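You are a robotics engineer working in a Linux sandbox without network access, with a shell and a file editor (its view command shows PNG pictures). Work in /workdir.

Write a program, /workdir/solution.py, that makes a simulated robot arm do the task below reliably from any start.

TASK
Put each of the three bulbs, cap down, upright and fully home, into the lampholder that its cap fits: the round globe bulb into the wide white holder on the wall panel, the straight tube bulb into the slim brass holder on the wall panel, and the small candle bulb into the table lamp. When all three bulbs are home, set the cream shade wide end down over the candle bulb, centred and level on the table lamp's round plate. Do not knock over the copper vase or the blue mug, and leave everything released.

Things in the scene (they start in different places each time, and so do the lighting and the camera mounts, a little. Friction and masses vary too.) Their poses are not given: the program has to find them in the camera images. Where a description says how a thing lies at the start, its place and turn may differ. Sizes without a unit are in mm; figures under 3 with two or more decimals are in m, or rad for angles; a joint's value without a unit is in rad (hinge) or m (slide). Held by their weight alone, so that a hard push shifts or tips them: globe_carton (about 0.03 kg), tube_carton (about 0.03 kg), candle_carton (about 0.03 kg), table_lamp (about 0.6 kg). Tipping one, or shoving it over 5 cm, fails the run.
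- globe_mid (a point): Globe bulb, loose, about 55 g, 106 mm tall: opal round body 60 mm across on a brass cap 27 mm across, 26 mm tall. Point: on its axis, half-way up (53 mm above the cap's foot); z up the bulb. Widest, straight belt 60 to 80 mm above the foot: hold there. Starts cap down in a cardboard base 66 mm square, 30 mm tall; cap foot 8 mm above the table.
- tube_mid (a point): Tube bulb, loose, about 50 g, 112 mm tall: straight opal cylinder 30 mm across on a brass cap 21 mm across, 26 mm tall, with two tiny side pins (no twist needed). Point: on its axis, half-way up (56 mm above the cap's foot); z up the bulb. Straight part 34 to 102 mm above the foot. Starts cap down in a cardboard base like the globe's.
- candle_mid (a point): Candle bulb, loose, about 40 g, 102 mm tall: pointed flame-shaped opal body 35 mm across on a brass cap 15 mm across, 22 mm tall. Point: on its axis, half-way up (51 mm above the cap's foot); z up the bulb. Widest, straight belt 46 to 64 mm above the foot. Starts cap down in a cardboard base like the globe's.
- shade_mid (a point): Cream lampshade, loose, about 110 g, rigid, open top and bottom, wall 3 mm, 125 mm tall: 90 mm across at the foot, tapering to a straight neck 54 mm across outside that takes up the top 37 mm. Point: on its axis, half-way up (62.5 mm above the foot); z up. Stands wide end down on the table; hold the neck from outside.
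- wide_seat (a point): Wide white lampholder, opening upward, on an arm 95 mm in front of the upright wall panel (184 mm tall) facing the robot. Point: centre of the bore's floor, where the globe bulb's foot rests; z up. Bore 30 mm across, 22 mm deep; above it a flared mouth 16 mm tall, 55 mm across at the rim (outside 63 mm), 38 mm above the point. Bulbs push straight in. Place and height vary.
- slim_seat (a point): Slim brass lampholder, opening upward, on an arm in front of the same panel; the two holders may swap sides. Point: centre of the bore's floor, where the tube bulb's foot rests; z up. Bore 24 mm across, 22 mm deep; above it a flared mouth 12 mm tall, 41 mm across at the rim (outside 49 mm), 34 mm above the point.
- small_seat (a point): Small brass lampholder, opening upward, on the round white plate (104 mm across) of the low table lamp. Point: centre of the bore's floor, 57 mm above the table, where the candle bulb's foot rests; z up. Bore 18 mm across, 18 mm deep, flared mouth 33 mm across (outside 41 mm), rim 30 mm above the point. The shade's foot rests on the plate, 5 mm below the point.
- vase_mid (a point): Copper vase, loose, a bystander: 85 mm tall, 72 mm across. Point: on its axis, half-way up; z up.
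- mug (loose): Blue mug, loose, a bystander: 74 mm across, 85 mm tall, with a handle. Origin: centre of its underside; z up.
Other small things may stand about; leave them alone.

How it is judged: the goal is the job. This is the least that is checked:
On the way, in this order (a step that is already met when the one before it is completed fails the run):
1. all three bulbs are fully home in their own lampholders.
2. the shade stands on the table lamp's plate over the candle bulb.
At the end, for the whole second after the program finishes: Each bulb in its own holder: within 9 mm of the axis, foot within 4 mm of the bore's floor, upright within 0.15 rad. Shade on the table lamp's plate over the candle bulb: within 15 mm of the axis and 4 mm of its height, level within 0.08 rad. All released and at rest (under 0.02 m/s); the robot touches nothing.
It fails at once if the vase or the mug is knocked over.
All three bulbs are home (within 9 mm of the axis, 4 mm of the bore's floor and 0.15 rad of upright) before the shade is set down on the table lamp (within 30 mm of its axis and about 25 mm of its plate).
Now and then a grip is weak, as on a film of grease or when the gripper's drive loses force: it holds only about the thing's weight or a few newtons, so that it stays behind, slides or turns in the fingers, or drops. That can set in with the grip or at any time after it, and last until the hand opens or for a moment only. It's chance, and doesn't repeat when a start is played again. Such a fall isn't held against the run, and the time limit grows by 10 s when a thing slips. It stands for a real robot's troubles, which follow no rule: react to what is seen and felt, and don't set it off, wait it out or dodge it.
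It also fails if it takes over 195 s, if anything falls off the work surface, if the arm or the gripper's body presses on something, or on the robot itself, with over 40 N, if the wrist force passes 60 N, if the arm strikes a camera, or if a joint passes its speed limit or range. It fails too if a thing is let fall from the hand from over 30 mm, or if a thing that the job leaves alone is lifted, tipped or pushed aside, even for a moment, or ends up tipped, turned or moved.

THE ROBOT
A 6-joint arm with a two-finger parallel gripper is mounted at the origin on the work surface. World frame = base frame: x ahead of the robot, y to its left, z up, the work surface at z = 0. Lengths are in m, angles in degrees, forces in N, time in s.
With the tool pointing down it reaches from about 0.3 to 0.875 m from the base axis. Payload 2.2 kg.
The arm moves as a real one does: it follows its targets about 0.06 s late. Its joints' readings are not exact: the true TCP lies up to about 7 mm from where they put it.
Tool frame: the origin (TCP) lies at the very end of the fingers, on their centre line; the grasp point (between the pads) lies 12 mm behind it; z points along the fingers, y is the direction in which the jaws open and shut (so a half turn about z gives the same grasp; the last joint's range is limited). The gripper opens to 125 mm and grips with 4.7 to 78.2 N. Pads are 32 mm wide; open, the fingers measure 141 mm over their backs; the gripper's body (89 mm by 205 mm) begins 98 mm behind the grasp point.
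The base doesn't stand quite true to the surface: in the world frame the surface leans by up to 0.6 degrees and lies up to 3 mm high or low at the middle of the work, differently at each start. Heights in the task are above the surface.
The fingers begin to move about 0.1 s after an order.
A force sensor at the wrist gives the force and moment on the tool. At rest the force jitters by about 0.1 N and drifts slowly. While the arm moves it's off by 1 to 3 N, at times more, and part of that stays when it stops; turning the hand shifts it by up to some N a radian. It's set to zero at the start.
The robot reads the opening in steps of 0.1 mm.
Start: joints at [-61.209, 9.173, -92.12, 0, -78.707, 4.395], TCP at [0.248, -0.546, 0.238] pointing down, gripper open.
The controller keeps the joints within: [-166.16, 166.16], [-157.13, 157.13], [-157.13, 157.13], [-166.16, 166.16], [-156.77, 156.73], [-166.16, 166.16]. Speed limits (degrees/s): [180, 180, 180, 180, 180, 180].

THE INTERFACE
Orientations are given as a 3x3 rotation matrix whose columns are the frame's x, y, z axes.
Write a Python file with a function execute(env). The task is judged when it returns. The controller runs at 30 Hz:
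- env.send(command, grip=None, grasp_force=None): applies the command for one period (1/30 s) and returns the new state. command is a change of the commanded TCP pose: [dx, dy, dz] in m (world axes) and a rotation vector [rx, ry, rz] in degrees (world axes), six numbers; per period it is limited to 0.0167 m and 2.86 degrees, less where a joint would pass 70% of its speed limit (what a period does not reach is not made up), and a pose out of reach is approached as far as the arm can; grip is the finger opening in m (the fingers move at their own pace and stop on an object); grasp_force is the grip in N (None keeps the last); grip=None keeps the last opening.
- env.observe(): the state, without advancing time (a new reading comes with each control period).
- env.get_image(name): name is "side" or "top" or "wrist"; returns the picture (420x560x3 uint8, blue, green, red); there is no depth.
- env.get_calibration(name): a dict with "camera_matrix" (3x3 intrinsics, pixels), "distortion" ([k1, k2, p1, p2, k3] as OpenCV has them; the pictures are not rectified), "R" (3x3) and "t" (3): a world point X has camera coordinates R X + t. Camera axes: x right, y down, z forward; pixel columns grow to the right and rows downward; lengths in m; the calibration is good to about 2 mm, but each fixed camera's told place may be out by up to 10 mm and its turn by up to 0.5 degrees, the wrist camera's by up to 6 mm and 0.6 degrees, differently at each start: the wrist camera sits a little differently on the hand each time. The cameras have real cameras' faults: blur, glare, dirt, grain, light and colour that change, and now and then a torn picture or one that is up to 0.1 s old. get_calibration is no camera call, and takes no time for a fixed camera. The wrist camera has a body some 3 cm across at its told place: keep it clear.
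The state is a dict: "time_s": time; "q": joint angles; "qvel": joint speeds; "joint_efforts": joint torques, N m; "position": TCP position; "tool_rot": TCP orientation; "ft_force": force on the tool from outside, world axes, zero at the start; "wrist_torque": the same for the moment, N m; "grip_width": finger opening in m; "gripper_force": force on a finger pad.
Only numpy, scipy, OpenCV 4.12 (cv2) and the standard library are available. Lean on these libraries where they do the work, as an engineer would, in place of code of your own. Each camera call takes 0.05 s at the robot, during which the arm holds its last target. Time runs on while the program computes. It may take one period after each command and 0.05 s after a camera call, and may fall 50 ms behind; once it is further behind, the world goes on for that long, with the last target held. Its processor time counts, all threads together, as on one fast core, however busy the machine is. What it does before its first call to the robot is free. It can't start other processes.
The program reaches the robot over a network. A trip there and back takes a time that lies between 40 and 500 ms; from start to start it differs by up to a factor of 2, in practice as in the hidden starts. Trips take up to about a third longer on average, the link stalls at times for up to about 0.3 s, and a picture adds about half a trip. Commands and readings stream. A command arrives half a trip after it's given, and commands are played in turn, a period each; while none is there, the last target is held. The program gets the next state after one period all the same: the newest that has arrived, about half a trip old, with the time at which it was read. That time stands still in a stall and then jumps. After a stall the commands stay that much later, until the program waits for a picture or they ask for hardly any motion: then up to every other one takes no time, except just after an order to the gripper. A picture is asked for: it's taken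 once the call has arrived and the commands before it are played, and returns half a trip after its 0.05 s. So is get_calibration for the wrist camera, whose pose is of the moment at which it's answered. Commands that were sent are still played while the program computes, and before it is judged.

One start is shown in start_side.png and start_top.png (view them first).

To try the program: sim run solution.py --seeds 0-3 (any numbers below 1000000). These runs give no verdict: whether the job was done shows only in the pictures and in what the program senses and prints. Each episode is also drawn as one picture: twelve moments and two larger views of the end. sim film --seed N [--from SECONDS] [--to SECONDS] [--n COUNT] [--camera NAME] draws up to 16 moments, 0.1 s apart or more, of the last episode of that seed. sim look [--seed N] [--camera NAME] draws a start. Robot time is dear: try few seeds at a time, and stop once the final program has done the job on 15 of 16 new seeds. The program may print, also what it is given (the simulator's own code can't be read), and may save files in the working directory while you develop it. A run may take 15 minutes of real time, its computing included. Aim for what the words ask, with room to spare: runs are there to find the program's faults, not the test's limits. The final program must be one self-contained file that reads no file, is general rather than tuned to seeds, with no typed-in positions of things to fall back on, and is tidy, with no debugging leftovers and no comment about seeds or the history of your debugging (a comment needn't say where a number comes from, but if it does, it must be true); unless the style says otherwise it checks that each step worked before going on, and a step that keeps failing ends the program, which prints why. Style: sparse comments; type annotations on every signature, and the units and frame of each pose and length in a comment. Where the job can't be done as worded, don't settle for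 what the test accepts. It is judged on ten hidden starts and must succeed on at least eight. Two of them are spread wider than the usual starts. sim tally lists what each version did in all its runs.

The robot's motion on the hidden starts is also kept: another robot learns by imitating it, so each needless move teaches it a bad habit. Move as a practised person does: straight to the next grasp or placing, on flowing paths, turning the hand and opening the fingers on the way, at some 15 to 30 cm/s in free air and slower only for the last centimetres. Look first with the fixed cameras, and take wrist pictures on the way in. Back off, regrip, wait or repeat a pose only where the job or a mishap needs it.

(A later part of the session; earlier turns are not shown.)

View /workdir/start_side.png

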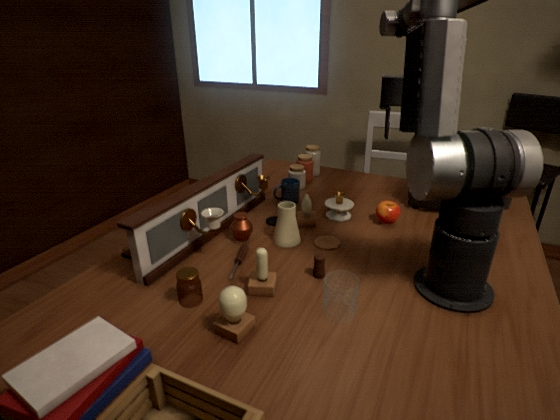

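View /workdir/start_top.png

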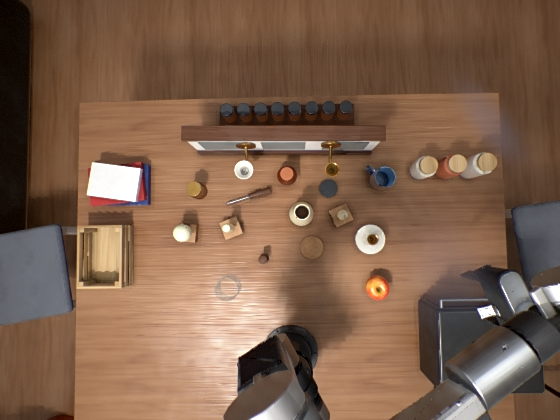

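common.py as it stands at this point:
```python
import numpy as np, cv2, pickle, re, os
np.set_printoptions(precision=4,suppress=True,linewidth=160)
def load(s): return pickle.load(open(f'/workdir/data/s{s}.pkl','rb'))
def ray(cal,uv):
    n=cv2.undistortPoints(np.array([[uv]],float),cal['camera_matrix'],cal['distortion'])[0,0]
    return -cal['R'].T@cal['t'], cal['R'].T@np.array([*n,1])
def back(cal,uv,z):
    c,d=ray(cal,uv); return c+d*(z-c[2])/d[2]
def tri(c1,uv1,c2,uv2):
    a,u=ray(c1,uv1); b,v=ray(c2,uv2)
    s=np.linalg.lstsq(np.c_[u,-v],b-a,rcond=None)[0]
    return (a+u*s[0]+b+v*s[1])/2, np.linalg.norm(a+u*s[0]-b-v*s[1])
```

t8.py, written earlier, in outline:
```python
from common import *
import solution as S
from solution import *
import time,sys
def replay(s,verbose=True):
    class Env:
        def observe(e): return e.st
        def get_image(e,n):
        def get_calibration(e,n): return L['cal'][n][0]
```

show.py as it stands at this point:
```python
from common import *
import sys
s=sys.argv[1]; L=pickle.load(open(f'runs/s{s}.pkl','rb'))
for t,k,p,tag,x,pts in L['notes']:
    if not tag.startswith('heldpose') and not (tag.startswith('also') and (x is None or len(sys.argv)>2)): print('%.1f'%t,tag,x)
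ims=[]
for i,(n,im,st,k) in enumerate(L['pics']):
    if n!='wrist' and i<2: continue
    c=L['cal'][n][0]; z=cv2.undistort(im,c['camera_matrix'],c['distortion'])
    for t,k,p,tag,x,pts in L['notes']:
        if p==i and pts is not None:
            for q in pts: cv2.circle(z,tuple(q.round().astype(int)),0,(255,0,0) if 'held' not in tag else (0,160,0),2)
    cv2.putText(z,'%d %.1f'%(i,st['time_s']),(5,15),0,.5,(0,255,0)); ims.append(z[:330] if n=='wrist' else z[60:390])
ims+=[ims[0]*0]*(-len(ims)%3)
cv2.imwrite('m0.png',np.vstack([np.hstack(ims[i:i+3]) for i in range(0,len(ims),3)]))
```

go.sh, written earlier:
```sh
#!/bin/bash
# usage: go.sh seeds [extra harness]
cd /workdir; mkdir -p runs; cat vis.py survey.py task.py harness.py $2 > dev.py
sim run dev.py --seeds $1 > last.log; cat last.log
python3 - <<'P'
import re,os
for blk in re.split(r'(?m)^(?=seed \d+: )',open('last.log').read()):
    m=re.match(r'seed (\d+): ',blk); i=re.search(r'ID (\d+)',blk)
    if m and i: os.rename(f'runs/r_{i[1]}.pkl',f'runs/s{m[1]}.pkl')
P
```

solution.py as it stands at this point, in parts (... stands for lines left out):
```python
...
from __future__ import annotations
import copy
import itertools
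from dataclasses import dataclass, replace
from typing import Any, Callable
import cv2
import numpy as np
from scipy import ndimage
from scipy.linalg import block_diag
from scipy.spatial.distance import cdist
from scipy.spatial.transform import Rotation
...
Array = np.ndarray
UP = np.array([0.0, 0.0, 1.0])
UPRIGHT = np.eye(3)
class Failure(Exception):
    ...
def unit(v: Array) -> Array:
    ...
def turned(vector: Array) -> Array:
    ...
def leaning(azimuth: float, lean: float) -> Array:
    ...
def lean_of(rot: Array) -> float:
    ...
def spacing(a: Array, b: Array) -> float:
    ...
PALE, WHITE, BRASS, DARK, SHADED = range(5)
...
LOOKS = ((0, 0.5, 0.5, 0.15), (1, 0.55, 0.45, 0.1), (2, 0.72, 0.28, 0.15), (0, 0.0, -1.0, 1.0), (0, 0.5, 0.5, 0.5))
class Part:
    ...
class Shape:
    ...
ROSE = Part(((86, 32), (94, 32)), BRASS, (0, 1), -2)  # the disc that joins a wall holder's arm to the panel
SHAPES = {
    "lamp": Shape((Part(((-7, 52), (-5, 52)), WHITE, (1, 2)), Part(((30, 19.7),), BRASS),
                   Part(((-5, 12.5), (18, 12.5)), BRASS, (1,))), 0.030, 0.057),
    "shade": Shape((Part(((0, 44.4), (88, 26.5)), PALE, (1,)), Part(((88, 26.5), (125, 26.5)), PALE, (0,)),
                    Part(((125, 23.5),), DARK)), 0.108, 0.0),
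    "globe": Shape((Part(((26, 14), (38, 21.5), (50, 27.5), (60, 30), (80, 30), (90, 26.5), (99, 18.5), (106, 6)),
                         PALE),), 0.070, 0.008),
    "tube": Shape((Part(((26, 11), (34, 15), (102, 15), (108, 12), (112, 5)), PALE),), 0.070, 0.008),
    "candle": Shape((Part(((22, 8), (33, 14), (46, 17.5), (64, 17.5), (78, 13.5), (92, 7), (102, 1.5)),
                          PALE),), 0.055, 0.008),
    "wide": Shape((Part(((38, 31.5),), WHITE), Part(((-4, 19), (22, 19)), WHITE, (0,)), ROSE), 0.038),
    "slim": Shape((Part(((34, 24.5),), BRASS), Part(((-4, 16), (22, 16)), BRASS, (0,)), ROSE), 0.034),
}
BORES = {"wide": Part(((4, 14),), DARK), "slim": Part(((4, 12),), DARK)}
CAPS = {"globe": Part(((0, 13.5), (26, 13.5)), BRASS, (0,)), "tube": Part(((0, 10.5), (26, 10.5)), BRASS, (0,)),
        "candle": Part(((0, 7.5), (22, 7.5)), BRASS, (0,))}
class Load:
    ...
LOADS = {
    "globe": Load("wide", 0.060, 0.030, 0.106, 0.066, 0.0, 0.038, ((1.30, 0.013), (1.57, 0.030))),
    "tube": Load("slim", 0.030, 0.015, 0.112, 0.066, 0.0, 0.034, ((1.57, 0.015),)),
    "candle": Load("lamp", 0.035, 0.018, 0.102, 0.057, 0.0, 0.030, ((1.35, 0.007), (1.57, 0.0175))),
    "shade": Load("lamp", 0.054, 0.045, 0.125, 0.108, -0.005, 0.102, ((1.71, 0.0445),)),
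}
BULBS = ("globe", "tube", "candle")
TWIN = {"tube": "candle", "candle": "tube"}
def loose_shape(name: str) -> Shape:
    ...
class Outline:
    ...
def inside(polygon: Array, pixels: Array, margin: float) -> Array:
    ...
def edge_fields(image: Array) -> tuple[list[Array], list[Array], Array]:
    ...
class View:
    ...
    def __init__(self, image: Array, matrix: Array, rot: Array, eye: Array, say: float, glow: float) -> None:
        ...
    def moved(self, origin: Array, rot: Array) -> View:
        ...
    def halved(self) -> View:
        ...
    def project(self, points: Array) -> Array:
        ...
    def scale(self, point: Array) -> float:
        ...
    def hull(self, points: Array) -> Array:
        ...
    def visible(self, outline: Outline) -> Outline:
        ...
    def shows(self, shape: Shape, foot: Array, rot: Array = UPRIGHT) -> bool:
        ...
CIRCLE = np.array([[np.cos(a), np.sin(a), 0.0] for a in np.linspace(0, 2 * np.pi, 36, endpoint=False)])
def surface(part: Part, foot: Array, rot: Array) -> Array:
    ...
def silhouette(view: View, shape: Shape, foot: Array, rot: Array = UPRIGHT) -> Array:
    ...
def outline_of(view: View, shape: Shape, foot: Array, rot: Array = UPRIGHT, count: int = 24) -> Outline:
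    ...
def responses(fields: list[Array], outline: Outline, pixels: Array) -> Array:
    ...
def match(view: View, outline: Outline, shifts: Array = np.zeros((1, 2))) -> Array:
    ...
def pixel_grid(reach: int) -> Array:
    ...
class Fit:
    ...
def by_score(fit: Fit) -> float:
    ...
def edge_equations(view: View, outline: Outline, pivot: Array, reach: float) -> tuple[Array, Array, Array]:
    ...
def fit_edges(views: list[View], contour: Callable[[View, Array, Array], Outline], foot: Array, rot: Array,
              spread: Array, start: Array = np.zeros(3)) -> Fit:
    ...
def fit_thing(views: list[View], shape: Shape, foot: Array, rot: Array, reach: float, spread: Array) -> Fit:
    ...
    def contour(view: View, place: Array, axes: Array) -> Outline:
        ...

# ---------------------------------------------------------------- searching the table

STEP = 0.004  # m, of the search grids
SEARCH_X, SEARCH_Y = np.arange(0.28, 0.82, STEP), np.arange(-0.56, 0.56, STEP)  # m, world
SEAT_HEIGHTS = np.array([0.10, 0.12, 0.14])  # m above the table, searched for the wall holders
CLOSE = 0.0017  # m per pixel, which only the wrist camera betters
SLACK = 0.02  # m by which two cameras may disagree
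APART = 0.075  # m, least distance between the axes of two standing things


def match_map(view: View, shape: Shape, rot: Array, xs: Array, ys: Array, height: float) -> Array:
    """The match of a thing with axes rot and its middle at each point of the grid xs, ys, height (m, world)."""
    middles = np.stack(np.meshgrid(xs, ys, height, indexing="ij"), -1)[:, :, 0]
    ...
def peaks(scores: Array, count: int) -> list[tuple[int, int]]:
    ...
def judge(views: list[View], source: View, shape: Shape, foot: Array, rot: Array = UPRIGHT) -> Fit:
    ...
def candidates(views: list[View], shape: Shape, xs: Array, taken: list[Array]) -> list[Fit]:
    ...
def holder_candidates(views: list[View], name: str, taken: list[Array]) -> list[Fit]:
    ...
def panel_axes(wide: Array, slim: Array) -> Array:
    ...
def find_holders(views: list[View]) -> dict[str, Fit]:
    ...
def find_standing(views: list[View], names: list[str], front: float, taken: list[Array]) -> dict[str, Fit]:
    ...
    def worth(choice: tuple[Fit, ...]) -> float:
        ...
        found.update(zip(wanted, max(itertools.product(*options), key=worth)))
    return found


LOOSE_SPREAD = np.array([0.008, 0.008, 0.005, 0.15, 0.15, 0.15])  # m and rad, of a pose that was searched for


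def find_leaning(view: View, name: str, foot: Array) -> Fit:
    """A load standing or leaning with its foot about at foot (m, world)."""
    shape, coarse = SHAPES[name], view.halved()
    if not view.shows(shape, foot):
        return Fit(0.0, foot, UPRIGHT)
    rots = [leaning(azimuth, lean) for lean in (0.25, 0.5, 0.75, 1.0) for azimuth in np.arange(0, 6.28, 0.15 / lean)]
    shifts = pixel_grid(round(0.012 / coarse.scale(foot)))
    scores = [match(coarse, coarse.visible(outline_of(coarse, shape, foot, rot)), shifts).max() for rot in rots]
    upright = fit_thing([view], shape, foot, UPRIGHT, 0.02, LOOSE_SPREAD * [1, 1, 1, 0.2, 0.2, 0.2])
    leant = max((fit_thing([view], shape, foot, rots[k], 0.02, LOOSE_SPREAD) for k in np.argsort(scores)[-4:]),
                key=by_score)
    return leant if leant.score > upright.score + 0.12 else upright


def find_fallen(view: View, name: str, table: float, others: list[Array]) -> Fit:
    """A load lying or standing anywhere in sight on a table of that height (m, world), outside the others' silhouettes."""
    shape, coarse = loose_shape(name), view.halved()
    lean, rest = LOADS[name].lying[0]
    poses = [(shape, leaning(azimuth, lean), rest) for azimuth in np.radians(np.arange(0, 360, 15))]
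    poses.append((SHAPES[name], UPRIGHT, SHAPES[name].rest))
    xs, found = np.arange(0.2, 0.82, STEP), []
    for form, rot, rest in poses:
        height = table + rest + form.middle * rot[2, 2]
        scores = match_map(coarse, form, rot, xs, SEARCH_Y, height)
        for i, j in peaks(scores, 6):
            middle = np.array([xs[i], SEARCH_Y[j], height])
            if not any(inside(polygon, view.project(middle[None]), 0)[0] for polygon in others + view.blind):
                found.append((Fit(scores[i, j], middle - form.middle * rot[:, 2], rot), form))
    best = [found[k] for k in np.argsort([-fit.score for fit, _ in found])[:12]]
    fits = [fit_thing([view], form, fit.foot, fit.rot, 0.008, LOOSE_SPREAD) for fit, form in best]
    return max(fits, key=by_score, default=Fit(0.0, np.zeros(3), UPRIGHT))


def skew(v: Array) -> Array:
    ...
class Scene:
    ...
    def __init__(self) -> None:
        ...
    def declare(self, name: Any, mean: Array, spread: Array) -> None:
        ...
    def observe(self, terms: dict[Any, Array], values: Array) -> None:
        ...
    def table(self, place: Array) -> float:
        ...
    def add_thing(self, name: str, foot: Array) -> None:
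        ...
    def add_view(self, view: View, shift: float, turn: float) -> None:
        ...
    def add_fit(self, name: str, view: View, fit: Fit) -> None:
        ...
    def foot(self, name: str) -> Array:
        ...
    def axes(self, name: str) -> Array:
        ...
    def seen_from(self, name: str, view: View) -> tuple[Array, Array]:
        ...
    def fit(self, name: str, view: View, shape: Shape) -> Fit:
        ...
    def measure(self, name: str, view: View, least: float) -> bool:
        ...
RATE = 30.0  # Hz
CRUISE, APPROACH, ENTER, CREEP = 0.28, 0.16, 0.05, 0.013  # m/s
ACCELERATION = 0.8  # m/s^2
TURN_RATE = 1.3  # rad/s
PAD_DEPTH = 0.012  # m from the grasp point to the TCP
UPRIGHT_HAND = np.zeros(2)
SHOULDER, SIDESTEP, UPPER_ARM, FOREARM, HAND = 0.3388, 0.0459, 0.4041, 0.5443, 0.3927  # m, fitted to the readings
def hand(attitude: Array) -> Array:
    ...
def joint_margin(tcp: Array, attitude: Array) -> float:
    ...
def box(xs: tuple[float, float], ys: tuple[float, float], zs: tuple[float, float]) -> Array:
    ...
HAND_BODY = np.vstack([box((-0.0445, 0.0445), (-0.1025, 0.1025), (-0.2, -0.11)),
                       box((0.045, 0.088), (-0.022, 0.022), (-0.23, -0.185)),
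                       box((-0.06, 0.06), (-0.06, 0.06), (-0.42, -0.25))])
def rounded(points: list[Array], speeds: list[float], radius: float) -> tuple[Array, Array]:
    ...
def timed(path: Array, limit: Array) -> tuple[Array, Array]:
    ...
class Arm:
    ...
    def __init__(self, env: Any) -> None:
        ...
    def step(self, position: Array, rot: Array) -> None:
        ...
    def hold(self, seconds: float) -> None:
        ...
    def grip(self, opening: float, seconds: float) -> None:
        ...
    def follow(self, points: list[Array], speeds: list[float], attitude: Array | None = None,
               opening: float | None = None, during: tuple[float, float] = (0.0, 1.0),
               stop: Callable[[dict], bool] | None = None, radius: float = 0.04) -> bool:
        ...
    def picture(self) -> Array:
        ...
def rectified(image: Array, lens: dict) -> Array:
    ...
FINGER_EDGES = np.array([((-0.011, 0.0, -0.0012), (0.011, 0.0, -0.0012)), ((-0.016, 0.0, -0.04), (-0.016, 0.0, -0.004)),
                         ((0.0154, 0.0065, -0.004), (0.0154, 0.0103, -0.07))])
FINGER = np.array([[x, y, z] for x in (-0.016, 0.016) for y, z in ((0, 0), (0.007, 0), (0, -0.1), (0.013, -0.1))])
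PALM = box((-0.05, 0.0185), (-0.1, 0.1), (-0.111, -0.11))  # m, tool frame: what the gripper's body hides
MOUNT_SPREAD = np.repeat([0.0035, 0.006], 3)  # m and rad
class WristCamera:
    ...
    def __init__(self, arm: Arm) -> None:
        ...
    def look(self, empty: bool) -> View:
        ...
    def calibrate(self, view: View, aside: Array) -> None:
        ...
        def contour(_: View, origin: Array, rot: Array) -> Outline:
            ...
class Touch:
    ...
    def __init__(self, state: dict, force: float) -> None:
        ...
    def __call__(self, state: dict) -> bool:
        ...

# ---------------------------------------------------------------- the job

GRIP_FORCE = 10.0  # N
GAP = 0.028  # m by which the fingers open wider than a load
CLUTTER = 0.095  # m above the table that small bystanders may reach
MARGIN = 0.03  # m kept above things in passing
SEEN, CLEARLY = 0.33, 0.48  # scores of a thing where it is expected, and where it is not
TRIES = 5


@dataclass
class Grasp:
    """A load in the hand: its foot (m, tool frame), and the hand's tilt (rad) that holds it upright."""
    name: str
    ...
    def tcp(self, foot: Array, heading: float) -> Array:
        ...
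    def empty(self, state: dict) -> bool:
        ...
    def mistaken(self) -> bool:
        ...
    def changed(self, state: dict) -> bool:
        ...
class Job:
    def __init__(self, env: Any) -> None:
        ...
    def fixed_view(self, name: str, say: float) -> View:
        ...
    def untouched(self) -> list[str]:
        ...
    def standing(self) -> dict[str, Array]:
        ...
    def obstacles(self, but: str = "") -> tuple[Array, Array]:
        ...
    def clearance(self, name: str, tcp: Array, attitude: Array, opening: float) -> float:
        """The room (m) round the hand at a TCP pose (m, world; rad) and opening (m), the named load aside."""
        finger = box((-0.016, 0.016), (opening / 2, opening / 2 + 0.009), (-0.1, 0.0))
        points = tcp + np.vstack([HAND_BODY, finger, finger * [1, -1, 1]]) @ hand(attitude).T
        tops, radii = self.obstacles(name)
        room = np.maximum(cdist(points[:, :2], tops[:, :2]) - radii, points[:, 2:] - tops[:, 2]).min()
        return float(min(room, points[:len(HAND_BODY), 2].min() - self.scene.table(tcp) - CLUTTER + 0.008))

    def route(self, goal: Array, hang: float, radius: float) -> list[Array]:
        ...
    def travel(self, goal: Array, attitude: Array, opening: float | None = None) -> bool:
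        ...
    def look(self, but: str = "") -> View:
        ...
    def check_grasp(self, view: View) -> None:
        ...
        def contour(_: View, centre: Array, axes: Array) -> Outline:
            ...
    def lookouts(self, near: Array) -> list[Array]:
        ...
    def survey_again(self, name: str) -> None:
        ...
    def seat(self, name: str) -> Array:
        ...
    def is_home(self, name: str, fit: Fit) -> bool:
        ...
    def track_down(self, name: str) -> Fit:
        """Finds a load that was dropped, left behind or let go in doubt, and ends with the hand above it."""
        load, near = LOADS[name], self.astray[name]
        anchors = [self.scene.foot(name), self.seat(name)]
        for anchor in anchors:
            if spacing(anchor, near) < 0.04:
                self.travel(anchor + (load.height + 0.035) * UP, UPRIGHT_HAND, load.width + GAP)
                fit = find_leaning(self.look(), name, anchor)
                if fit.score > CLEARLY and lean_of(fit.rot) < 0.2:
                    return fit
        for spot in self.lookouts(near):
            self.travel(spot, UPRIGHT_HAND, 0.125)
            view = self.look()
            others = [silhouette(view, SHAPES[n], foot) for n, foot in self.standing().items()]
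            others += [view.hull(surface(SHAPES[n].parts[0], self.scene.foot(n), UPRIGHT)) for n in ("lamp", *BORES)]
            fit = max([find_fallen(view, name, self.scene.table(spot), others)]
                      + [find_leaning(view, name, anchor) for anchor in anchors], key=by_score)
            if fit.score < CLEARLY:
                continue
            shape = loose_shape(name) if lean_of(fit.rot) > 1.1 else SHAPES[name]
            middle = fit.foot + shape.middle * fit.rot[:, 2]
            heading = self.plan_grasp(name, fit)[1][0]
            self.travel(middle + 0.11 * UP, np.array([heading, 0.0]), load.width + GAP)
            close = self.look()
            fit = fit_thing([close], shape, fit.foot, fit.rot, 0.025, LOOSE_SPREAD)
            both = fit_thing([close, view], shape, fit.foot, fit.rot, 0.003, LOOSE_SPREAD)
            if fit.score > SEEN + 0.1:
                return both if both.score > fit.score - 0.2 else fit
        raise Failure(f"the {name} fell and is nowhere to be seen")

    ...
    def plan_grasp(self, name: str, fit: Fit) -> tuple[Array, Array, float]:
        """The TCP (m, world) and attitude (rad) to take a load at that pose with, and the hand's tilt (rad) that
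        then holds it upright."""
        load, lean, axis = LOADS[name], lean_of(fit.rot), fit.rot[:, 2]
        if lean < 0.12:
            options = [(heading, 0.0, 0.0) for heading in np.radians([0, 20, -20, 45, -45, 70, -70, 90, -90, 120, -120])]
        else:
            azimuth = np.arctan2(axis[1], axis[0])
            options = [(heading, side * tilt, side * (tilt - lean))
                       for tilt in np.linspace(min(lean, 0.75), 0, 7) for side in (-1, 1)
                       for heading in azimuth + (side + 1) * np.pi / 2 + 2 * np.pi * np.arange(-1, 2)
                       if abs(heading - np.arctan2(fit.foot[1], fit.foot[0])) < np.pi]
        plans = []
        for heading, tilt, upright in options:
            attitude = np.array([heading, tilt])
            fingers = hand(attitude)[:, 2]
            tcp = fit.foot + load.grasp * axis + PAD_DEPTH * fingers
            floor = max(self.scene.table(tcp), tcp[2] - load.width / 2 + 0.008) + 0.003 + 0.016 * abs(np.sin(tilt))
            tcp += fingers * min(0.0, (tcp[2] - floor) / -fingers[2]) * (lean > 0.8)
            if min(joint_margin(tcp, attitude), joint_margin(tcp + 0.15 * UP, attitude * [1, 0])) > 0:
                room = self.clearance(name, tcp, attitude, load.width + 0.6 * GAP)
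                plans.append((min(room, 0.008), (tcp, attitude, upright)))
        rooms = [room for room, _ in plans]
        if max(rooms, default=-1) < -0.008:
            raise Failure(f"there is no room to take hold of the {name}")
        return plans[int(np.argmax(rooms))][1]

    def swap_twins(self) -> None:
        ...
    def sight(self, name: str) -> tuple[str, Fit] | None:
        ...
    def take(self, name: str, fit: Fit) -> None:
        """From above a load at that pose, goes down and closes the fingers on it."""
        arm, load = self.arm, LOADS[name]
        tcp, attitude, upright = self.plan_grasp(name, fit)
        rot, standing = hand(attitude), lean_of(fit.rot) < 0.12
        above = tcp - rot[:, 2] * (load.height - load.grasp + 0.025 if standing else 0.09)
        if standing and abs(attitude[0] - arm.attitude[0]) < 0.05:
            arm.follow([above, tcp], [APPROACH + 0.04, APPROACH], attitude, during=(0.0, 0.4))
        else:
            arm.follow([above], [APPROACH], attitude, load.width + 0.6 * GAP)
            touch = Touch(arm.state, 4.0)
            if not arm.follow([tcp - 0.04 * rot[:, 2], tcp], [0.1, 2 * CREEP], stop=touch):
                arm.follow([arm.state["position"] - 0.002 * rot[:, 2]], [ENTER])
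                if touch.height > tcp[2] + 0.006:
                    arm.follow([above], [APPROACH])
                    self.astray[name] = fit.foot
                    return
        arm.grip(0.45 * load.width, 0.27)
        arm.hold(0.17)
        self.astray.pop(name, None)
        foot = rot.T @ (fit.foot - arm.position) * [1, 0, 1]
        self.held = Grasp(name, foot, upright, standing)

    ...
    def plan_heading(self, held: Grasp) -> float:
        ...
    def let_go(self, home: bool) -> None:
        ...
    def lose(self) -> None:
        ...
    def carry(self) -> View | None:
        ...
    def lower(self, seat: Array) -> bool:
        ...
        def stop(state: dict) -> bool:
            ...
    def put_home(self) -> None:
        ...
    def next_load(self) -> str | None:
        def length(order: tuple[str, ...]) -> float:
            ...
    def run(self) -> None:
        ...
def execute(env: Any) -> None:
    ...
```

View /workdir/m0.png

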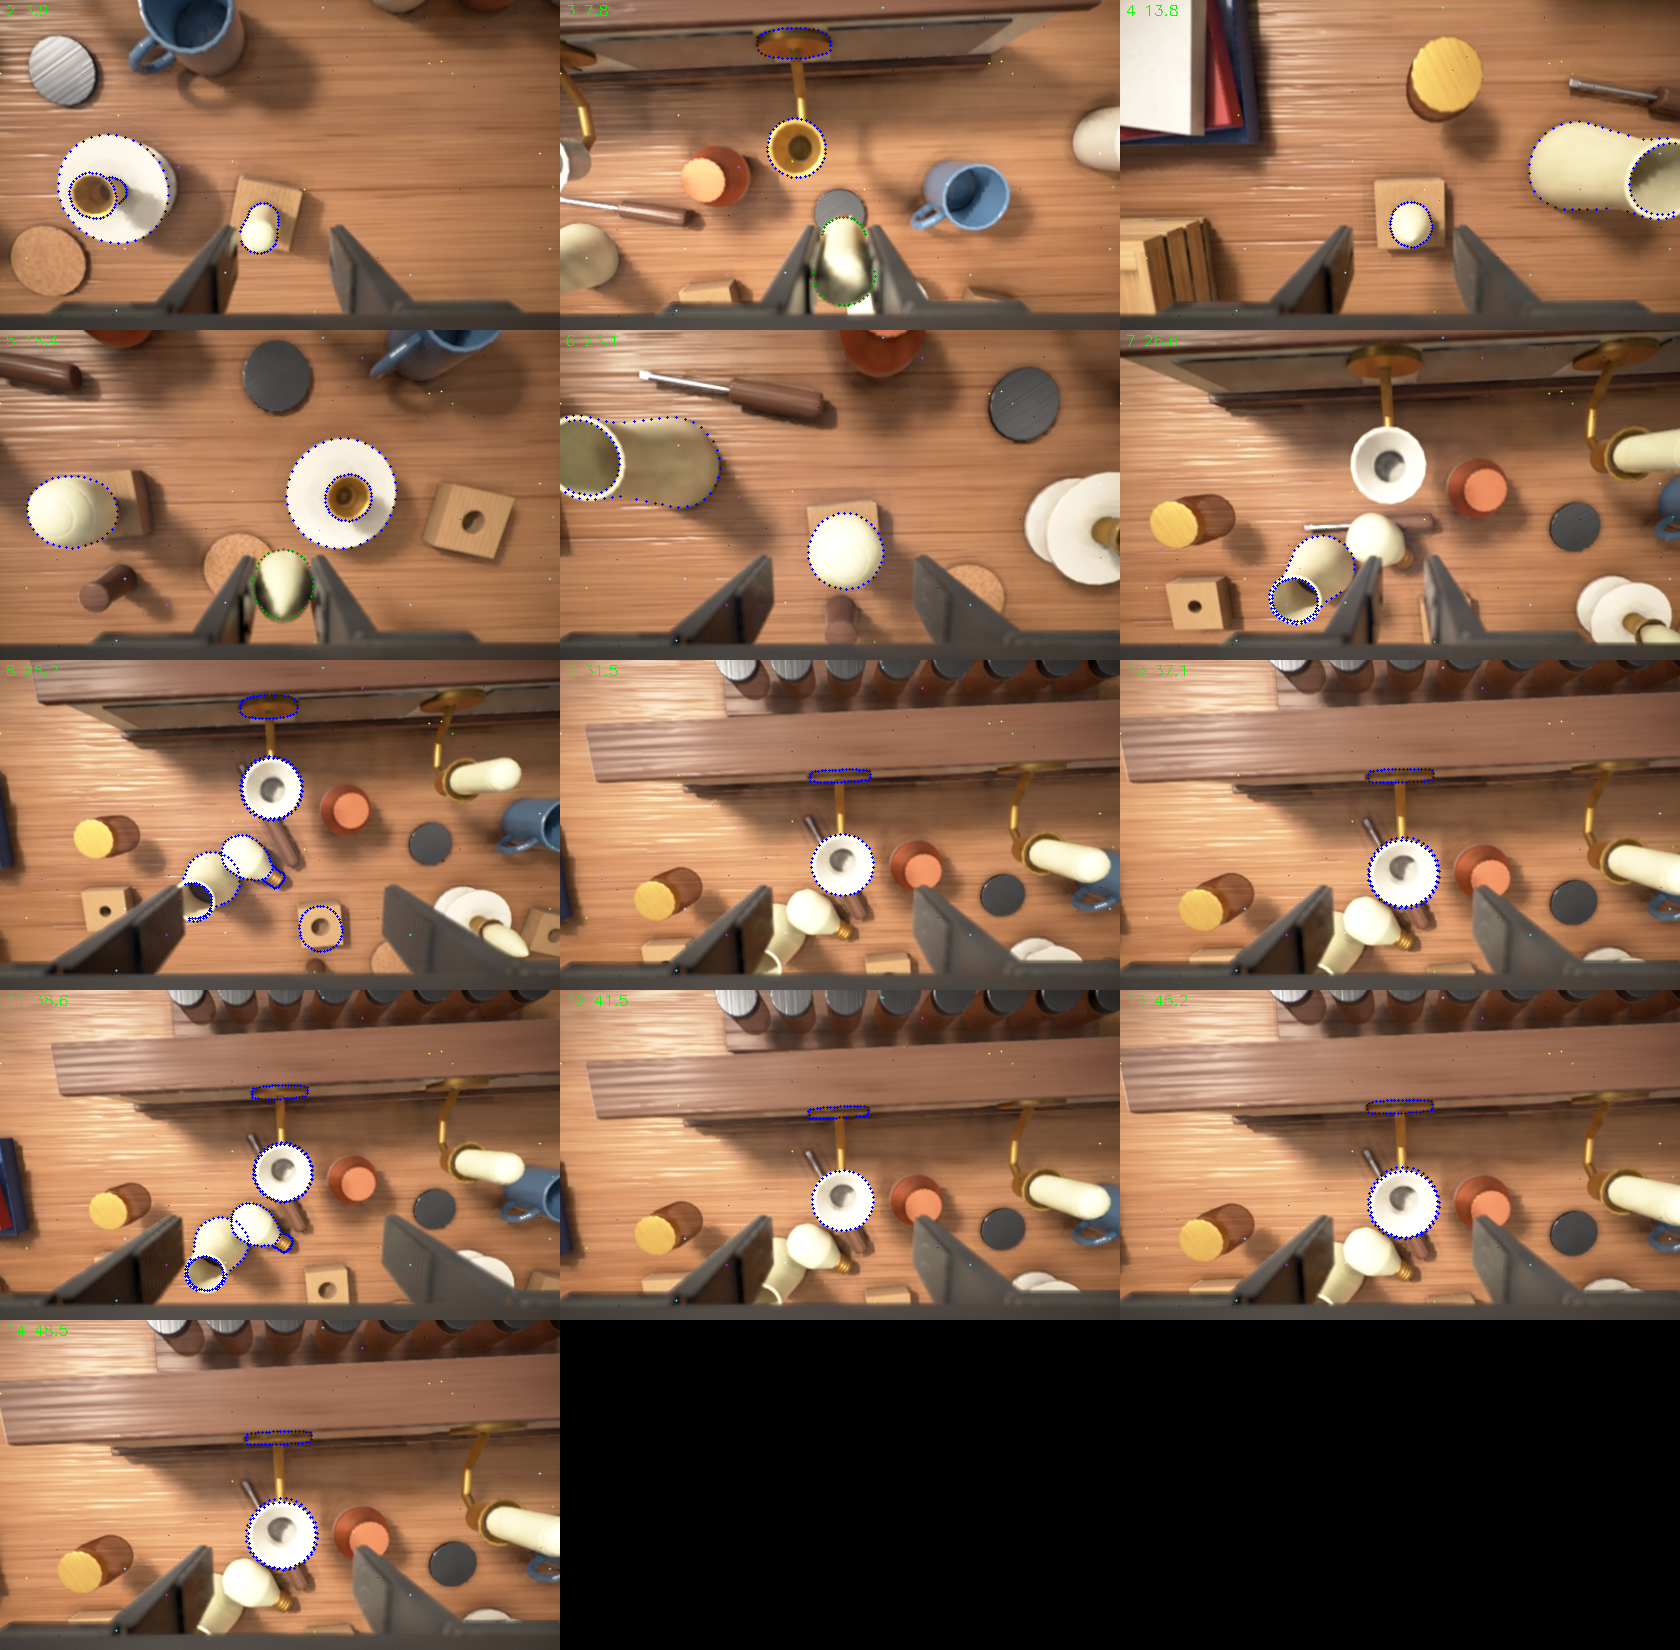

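```bash
cd /workdir; cp runs/s3.pkl old/drop3.pkl; cp runs/s11.pkl old/n11.pkl; cat > t11.py <<'E'
from common import *
from solution import *
import t8,io,contextlib
def ratio(view,foot,r):
    ring=foot+0.024*UP+1.55*r*CIRCLE; core=foot+0.012*UP+0.4*r*CIRCLE
    f=lambda p: np.median(cv2.remap(view.image,view.project(p)[None].astype(np.float32),None,cv2.INTER_LINEAR)[0,:,:2].astype(float).sum(1))
    return f(core)/f(ring)
R={}; lk=Job.look
BR=dict(globe=.015,tube=.012,candle=.009)
def w(s,*a):
    v=lk(s,*a)
    for n in BULBS:
        for kind,key,full in (('carton',n,n not in s.home and not(s.held and s.held.name==n)),('holder',LOADS[n].holder,n in s.home)):
            f=s.scene.seen_from(key,v)[0]; ob=np.degrees(np.arctan2(spacing(f,v.eye),v.eye[2]-f[2]))
            px=v.project(f[None])
            if ob<32 and 20<px[0,0]<540 and 20<px[0,1]<300 and not any(inside(b,px,15)[0] for b in v.blind): R.setdefault((n,kind,bool(full)),[]).append('%.2f@%d'%(ratio(v,f,BR[n]),ob))
    return v
Job.look=w
with contextlib.redirect_stdout(io.StringIO()):
    for s in range(4): t8.replay(s)
for k in sorted(R): print(k,' '.join(R[k]))
E
python3 t11.py
```

```text
('candle', 'carton', False) 1.00@24 0.67@30 0.87@30 0.21@29
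('candle', 'carton', True) 0.98@11 0.92@11 1.23@25 1.33@11 1.17@11
('candle', 'holder', False) 0.73@9 0.89@29 0.94@8 0.93@11 0.66@28 0.60@11
('candle', 'holder', True) 0.93@31
('globe', 'carton', False) 0.37@25 0.61@17 0.47@31 0.54@22 0.58@30 0.46@16 0.29@21
('globe', 'carton', True) 1.06@22 1.03@11 1.04@10 1.08@22 0.94@25 1.21@11 0.89@26 1.05@11
('globe', 'holder', False) 0.87@4 0.59@6 0.42@7 0.39@2
('globe', 'holder', True) 1.08@28 1.64@27
('tube', 'carton', False) 0.78@31 0.39@25 0.40@6 0.84@29 0.34@29 0.33@26
('tube', 'carton', True) 1.03@28 0.90@11 0.87@30 0.85@11 1.10@12 0.93@11
('tube', 'holder', False) 0.62@5 0.69@3 0.89@6 0.60@5
('tube', 'holder', True) 0.68@16 1.96@30
```

```bash
cd /workdir; python3 - <<'E'
s=open('solution.py').read()
def rep(a,b,n=1):
    global s
    assert s.count(a)>=1,a
    s=s.replace(a,b)
a=s.index('def find_leaning'); b=s.index('def find_fallen')
s=s[:a]+'''def hollow(view: View, foot: Array) -> bool:
    """Whether the globe's socket at foot (m, world) shows a dark bore; from above, its rim is much like the globe."""
    rings = view.project(foot + np.array([0.012 * UP + 0.006 * CIRCLE, 0.024 * UP + 0.023 * CIRCLE]))
    core, rim = np.median(cv2.remap(view.image, rings.astype(np.float32), None, cv2.INTER_LINEAR)[..., :2].sum(2), 1)
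    return bool(core < 0.9 * rim)


def find_leaning(view: View, name: str, foot: Array) -> Fit:
    """A load standing or leaning with its foot about at foot (m, world)."""
    shape, coarse, absent = SHAPES[name], view.halved(), Fit(0.0, foot, UPRIGHT)
    if not view.shows(shape, foot) or (name == "globe" and hollow(view, foot)):
        return absent
    rots = [leaning(azimuth, lean) for lean in (0.25, 0.5, 0.75, 1.0) for azimuth in np.arange(0, 6.28, 0.15 / lean)]
    shifts = pixel_grid(round(0.012 / coarse.scale(foot)))
    scores = [match(coarse, coarse.visible(outline_of(coarse, shape, foot, rot)), shifts).max() for rot in rots]
    fits = [fit_thing([view], shape, foot, rots[k], 0.02, LOOSE_SPREAD) for k in np.argsort(scores)[-4:]]
    upright = fit_thing([view], shape, foot, UPRIGHT, 0.015, LOOSE_SPREAD * [0.5, 0.5, 0.6, 0.15, 0.15, 0.15])
    fits = [fit for fit in fits if fit.score > max(upright.score + 0.12, CLEARLY)] + [upright]
    near = [fit for fit in fits if spacing(fit.foot, foot) < 0.02 and -0.012 < fit.foot[2] - foot[2] < 0.035]
    return max(near, key=by_score, default=absent)


'''+s[b:]
rep('SEEN, CLEARLY = 0.33, 0.48  # scores of a thing where it is expected, and where it is not\n','')
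rep('SLACK = 0.02 ','SEEN, CLEARLY = 0.33, 0.48  # least scores of a thing where it is expected, and where it is not\nSLACK = 0.02 ')
rep('''                if fit.score > CLEARLY and lean_of(fit.rot) < 0.2:
                    return fit
''','''                if (fit.score > SEEN and self.is_home(name, fit)) or (fit.score > SEEN + 0.07 and lean_of(fit.rot) < 0.2):
                    return fit
''')
rep('''            if fit.score < CLEARLY:
                continue
''','''            if fit.score > SEEN and self.is_home(name, fit):
                return fit
            if fit.score < CLEARLY:
                continue
''')
rep('''            options = [(heading, side * tilt, side * (tilt - lean))
                       for tilt in np.linspace(min(lean, 0.75), 0, 7) for side in (-1, 1)
''','''            options = [(heading, side * tilt, side * (tilt - lean))
                       for tilt in np.linspace(min(lean, 0.75), np.clip(lean - 1.57, -0.3, 0), 9) for side in (-1, 1)
''')
rep('''        for heading, tilt, upright in options:
''','''        for depth, (heading, tilt, upright) in itertools.product((PAD_DEPTH, 0.005), options):
''')
rep('''            tcp = fit.foot + load.grasp * axis + PAD_DEPTH * fingers
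            floor = max(self.scene.table(tcp), tcp[2] - load.width / 2 + 0.008) + 0.003 + 0.016 * abs(np.sin(tilt))
            tcp += fingers * min(0.0, (tcp[2] - floor) / -fingers[2]) * (lean > 0.8)
''','''            centre = fit.foot + load.grasp * axis
            floor = self.scene.table(centre) + 0.003 + 0.016 * abs(np.sin(tilt))
            tcp = centre + fingers * np.clip((centre[2] - floor) / -fingers[2], 0.004, depth)
''')
open('solution.py','w').write(s)
E
cat > t11.py <<'E'
from common import *
from solution import *
import t8,io,contextlib
R={}; lk=Job.look
def w(s,*a):
    v=lk(s,*a)
    for n in BULBS:
        for kind,key,full in (('carton',n,n not in s.home and not(s.held and s.held.name==n)),('holder',LOADS[n].holder,n in s.home)):
            f=s.scene.seen_from(key,v)[0]; ob=np.degrees(np.arctan2(spacing(f,v.eye),v.eye[2]-f[2]))
            if v.shows(SHAPES[n],f):
                r=find_leaning(v,n,f); R.setdefault((n,kind,bool(full)),[]).append('%.2f@%d/%d'%(r.score,ob,np.degrees(lean_of(r.rot))))
    return v
Job.look=w
with contextlib.redirect_stdout(io.StringIO()):
    for s in range(4): t8.replay(s)
for k in sorted(R): print(k,' '.join(R[k]))
E
python3 t11.py;  ./go.sh 3 inject.py; python3 show.py 3 q | tail -12
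```

```text
('candle', 'carton', False) 0.19@24/0 0.03@30/0 0.16@35/0 0.17@30/0 0.00@36/0 0.08@29/0
('candle', 'carton', True) 0.40@11/0 0.57@11/0 0.81@25/0 0.73@11/0 0.76@11/1
('candle', 'holder', False) 0.03@9/0 -0.16@8/0 0.16@11/0 0.09@28/0 0.17@11/0
('candle', 'holder', True) 0.22@31/0 0.22@34/0 0.14@12/0 0.14@12/0 0.29@13/0 0.19@13/0
('globe', 'carton', False) 0.00@25/0 0.00@17/0 0.00@22/0 0.00@30/0 0.00@16/0 0.00@21/0
('globe', 'carton', True) 0.69@22/0 0.58@11/0 0.71@10/0 0.85@22/0 0.58@25/0 0.80@11/0 0.00@26/0 0.80@11/0
('globe', 'holder', False) 0.00@4/0 0.00@6/0 0.00@7/0 0.00@2/0
('globe', 'holder', True) 0.63@28/0
('tube', 'carton', False) 0.07@32/0 0.14@25/0 0.31@6/1 0.66@29/0 0.07@29/0 0.10@26/0
('tube', 'carton', True) 0.69@28/0 0.46@11/0 0.45@30/0 0.55@11/0 0.72@12/0 0.77@11/0
('tube', 'holder', False) 0.26@5/0 0.11@3/0 0.23@6/0 0.25@5/0
seed 3: ran (30.94 s, 2.94 s of it while the program computed)
  peaks (forces smoothed over 0.04 s; joint_speed as a share of its limit): {'wrist_N': 17.09, 'joint_speed': 0.3}
  printed:
    The globe slipped out of the fingers.
    Stopped: there is no room to take hold of the globe.
    ID 17198990
seed 3 drawn, picture: /workdir/pics/film_45_3.png
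1 run
7.3 held ('tube', array([ 0.,  0., 54.]), np.float64(0.0), True, False, 0.02964)
10.5 LOWER tube seat [ 652.4 -109.   115.9] contact 2.8 lat [-0.6  -0.07] att [0. 0.] -> True home True
13.3 sight candle ('candle', '[468.8 368.1   5.2] lean 0.0 az 0 score 0.74')
15.2 take candle ((array([ 0.,  0., 45.]), 0), array([0., 0.]))
18.1 held ('candle', array([ 0.,  0., 45.]), np.float64(0.0), True, False, 0.034735999999999996)
20.9 LOWER candle seat [ 447.5 -203.1   49. ] contact 2.9 lat [ 0.02 -0.01] att [0. 0.] -> True home True
22.7 sight globe ('globe', '[436.7  30.6   2.5] lean 0.0 az 0 score 0.79')
24.5 take globe ((array([ 0.,  0., 54.]), 0), array([0., 0.]))
25.4 INJECT globe
27.6 fallen [504.2  93.1   5.4] lean 74.0 az 50 score 0.76
27.6 leaning [437.4  31.7   3.4] lean 0.0 az 0 score 0.00
27.6 leaning [644.4 102.2 128.5] lean 0.0 az 0 score 0.00
```

```bash
cd /workdir; python3 - <<'E'
s=open('solution.py').read()
def rep(a,b,n=1):
    global s
    assert s.count(a)>=1,a
    s=s.replace(a,b)
rep('''        """The room (m) round the hand at a TCP pose (m, world; rad) and opening (m), the named load aside."""
''','''        """The room (m) round the hand at a TCP pose (m, world; rad) and opening (m), the named load aside.
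        The thin fingers can nudge a loose neighbour, so their overlaps count for less."""
''')
rep('''        room = np.maximum(cdist(points[:, :2], tops[:, :2]) - radii, points[:, 2:] - tops[:, 2]).min()
        return float(min(room, points[:len(HAND_BODY), 2].min() - self.scene.table(tcp) - CLUTTER + 0.008))
''','''        room = np.maximum(cdist(points[:, :2], tops[:, :2]) - radii, points[:, 2:] - tops[:, 2]).min(axis=1)
        body, fingers = room[:len(HAND_BODY)].min(), room[len(HAND_BODY):].min()
        above_clutter = points[:len(HAND_BODY), 2].min() - self.scene.table(tcp) - CLUTTER + 0.008
        return float(min(body, above_clutter, max(fingers, 0.3 * fingers)))
''')
rep('''        else:
            arm.follow([above], [APPROACH], attitude, load.width + 0.6 * GAP)
''','''        else:
            for other in set(LOADS) & set(self.untouched()) - {name}:
                if spacing(self.scene.foot(other), tcp) < 0.11:
                    self.scene.add_thing(other, self.scene.foot(other))
            arm.follow([above], [APPROACH], attitude, load.width + 0.6 * GAP)
''')
open('solution.py','w').write(s)
E
./go.sh 3 inject.py; python3 show.py 3 q | tail -14
```

```text
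seed 3: ran (31.35 s, 3.21 s of it while the program computed)
  peaks (forces smoothed over 0.04 s; joint_speed as a share of its limit): {'wrist_N': 17.9, 'joint_speed': 0.3}
  printed:
    The globe slipped out of the fingers.
    Stopped: there is no room to take hold of the globe.
    ID 17198990
seed 3 drawn, picture: /workdir/pics/film_46_3.png
1 run
3.2 sight tube ('tube', '[ 418.1 -345.8    3.6] lean 0.0 az 0 score 0.76')
5.2 take tube ((array([ 0.,  0., 54.]), 0), array([0., 0.]))
7.1 held ('tube', array([ 0.,  0., 54.]), np.float64(0.0), True, False, 0.02964)
10.3 LOWER tube seat [ 652.4 -109.1  116.3] contact 2.1 lat [-0.37 -0.12] att [0. 0.] -> True home True
13.1 sight candle ('candle', '[469.  367.9   5.5] lean 0.0 az 0 score 0.75')
14.9 take candle ((array([ 0.,  0., 45.]), 0), array([0., 0.]))
17.8 held ('candle', array([ 0.,  0., 45.]), np.float64(0.0), True, False, 0.034735999999999996)
20.8 LOWER candle seat [ 447.4 -203.7   49.5] contact 2.9 lat [-0.01 -0.05] att [0. 0.] -> True home True
22.6 sight globe ('globe', '[436.8  30.7   2.7] lean 0.0 az 0 score 0.79')
24.4 take globe ((array([ 0.,  0., 54.]), 0), array([0., 0.]))
25.3 INJECT globe
27.6 fallen [504.5  91.7   5.1] lean 75.0 az 52 score 0.76
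27.6 leaning [437.5  31.7   3.5] lean 0.0 az 0 score 0.00
27.6 leaning [644.5 102.1 128.7] lean 0.0 az 0 score 0.00
```

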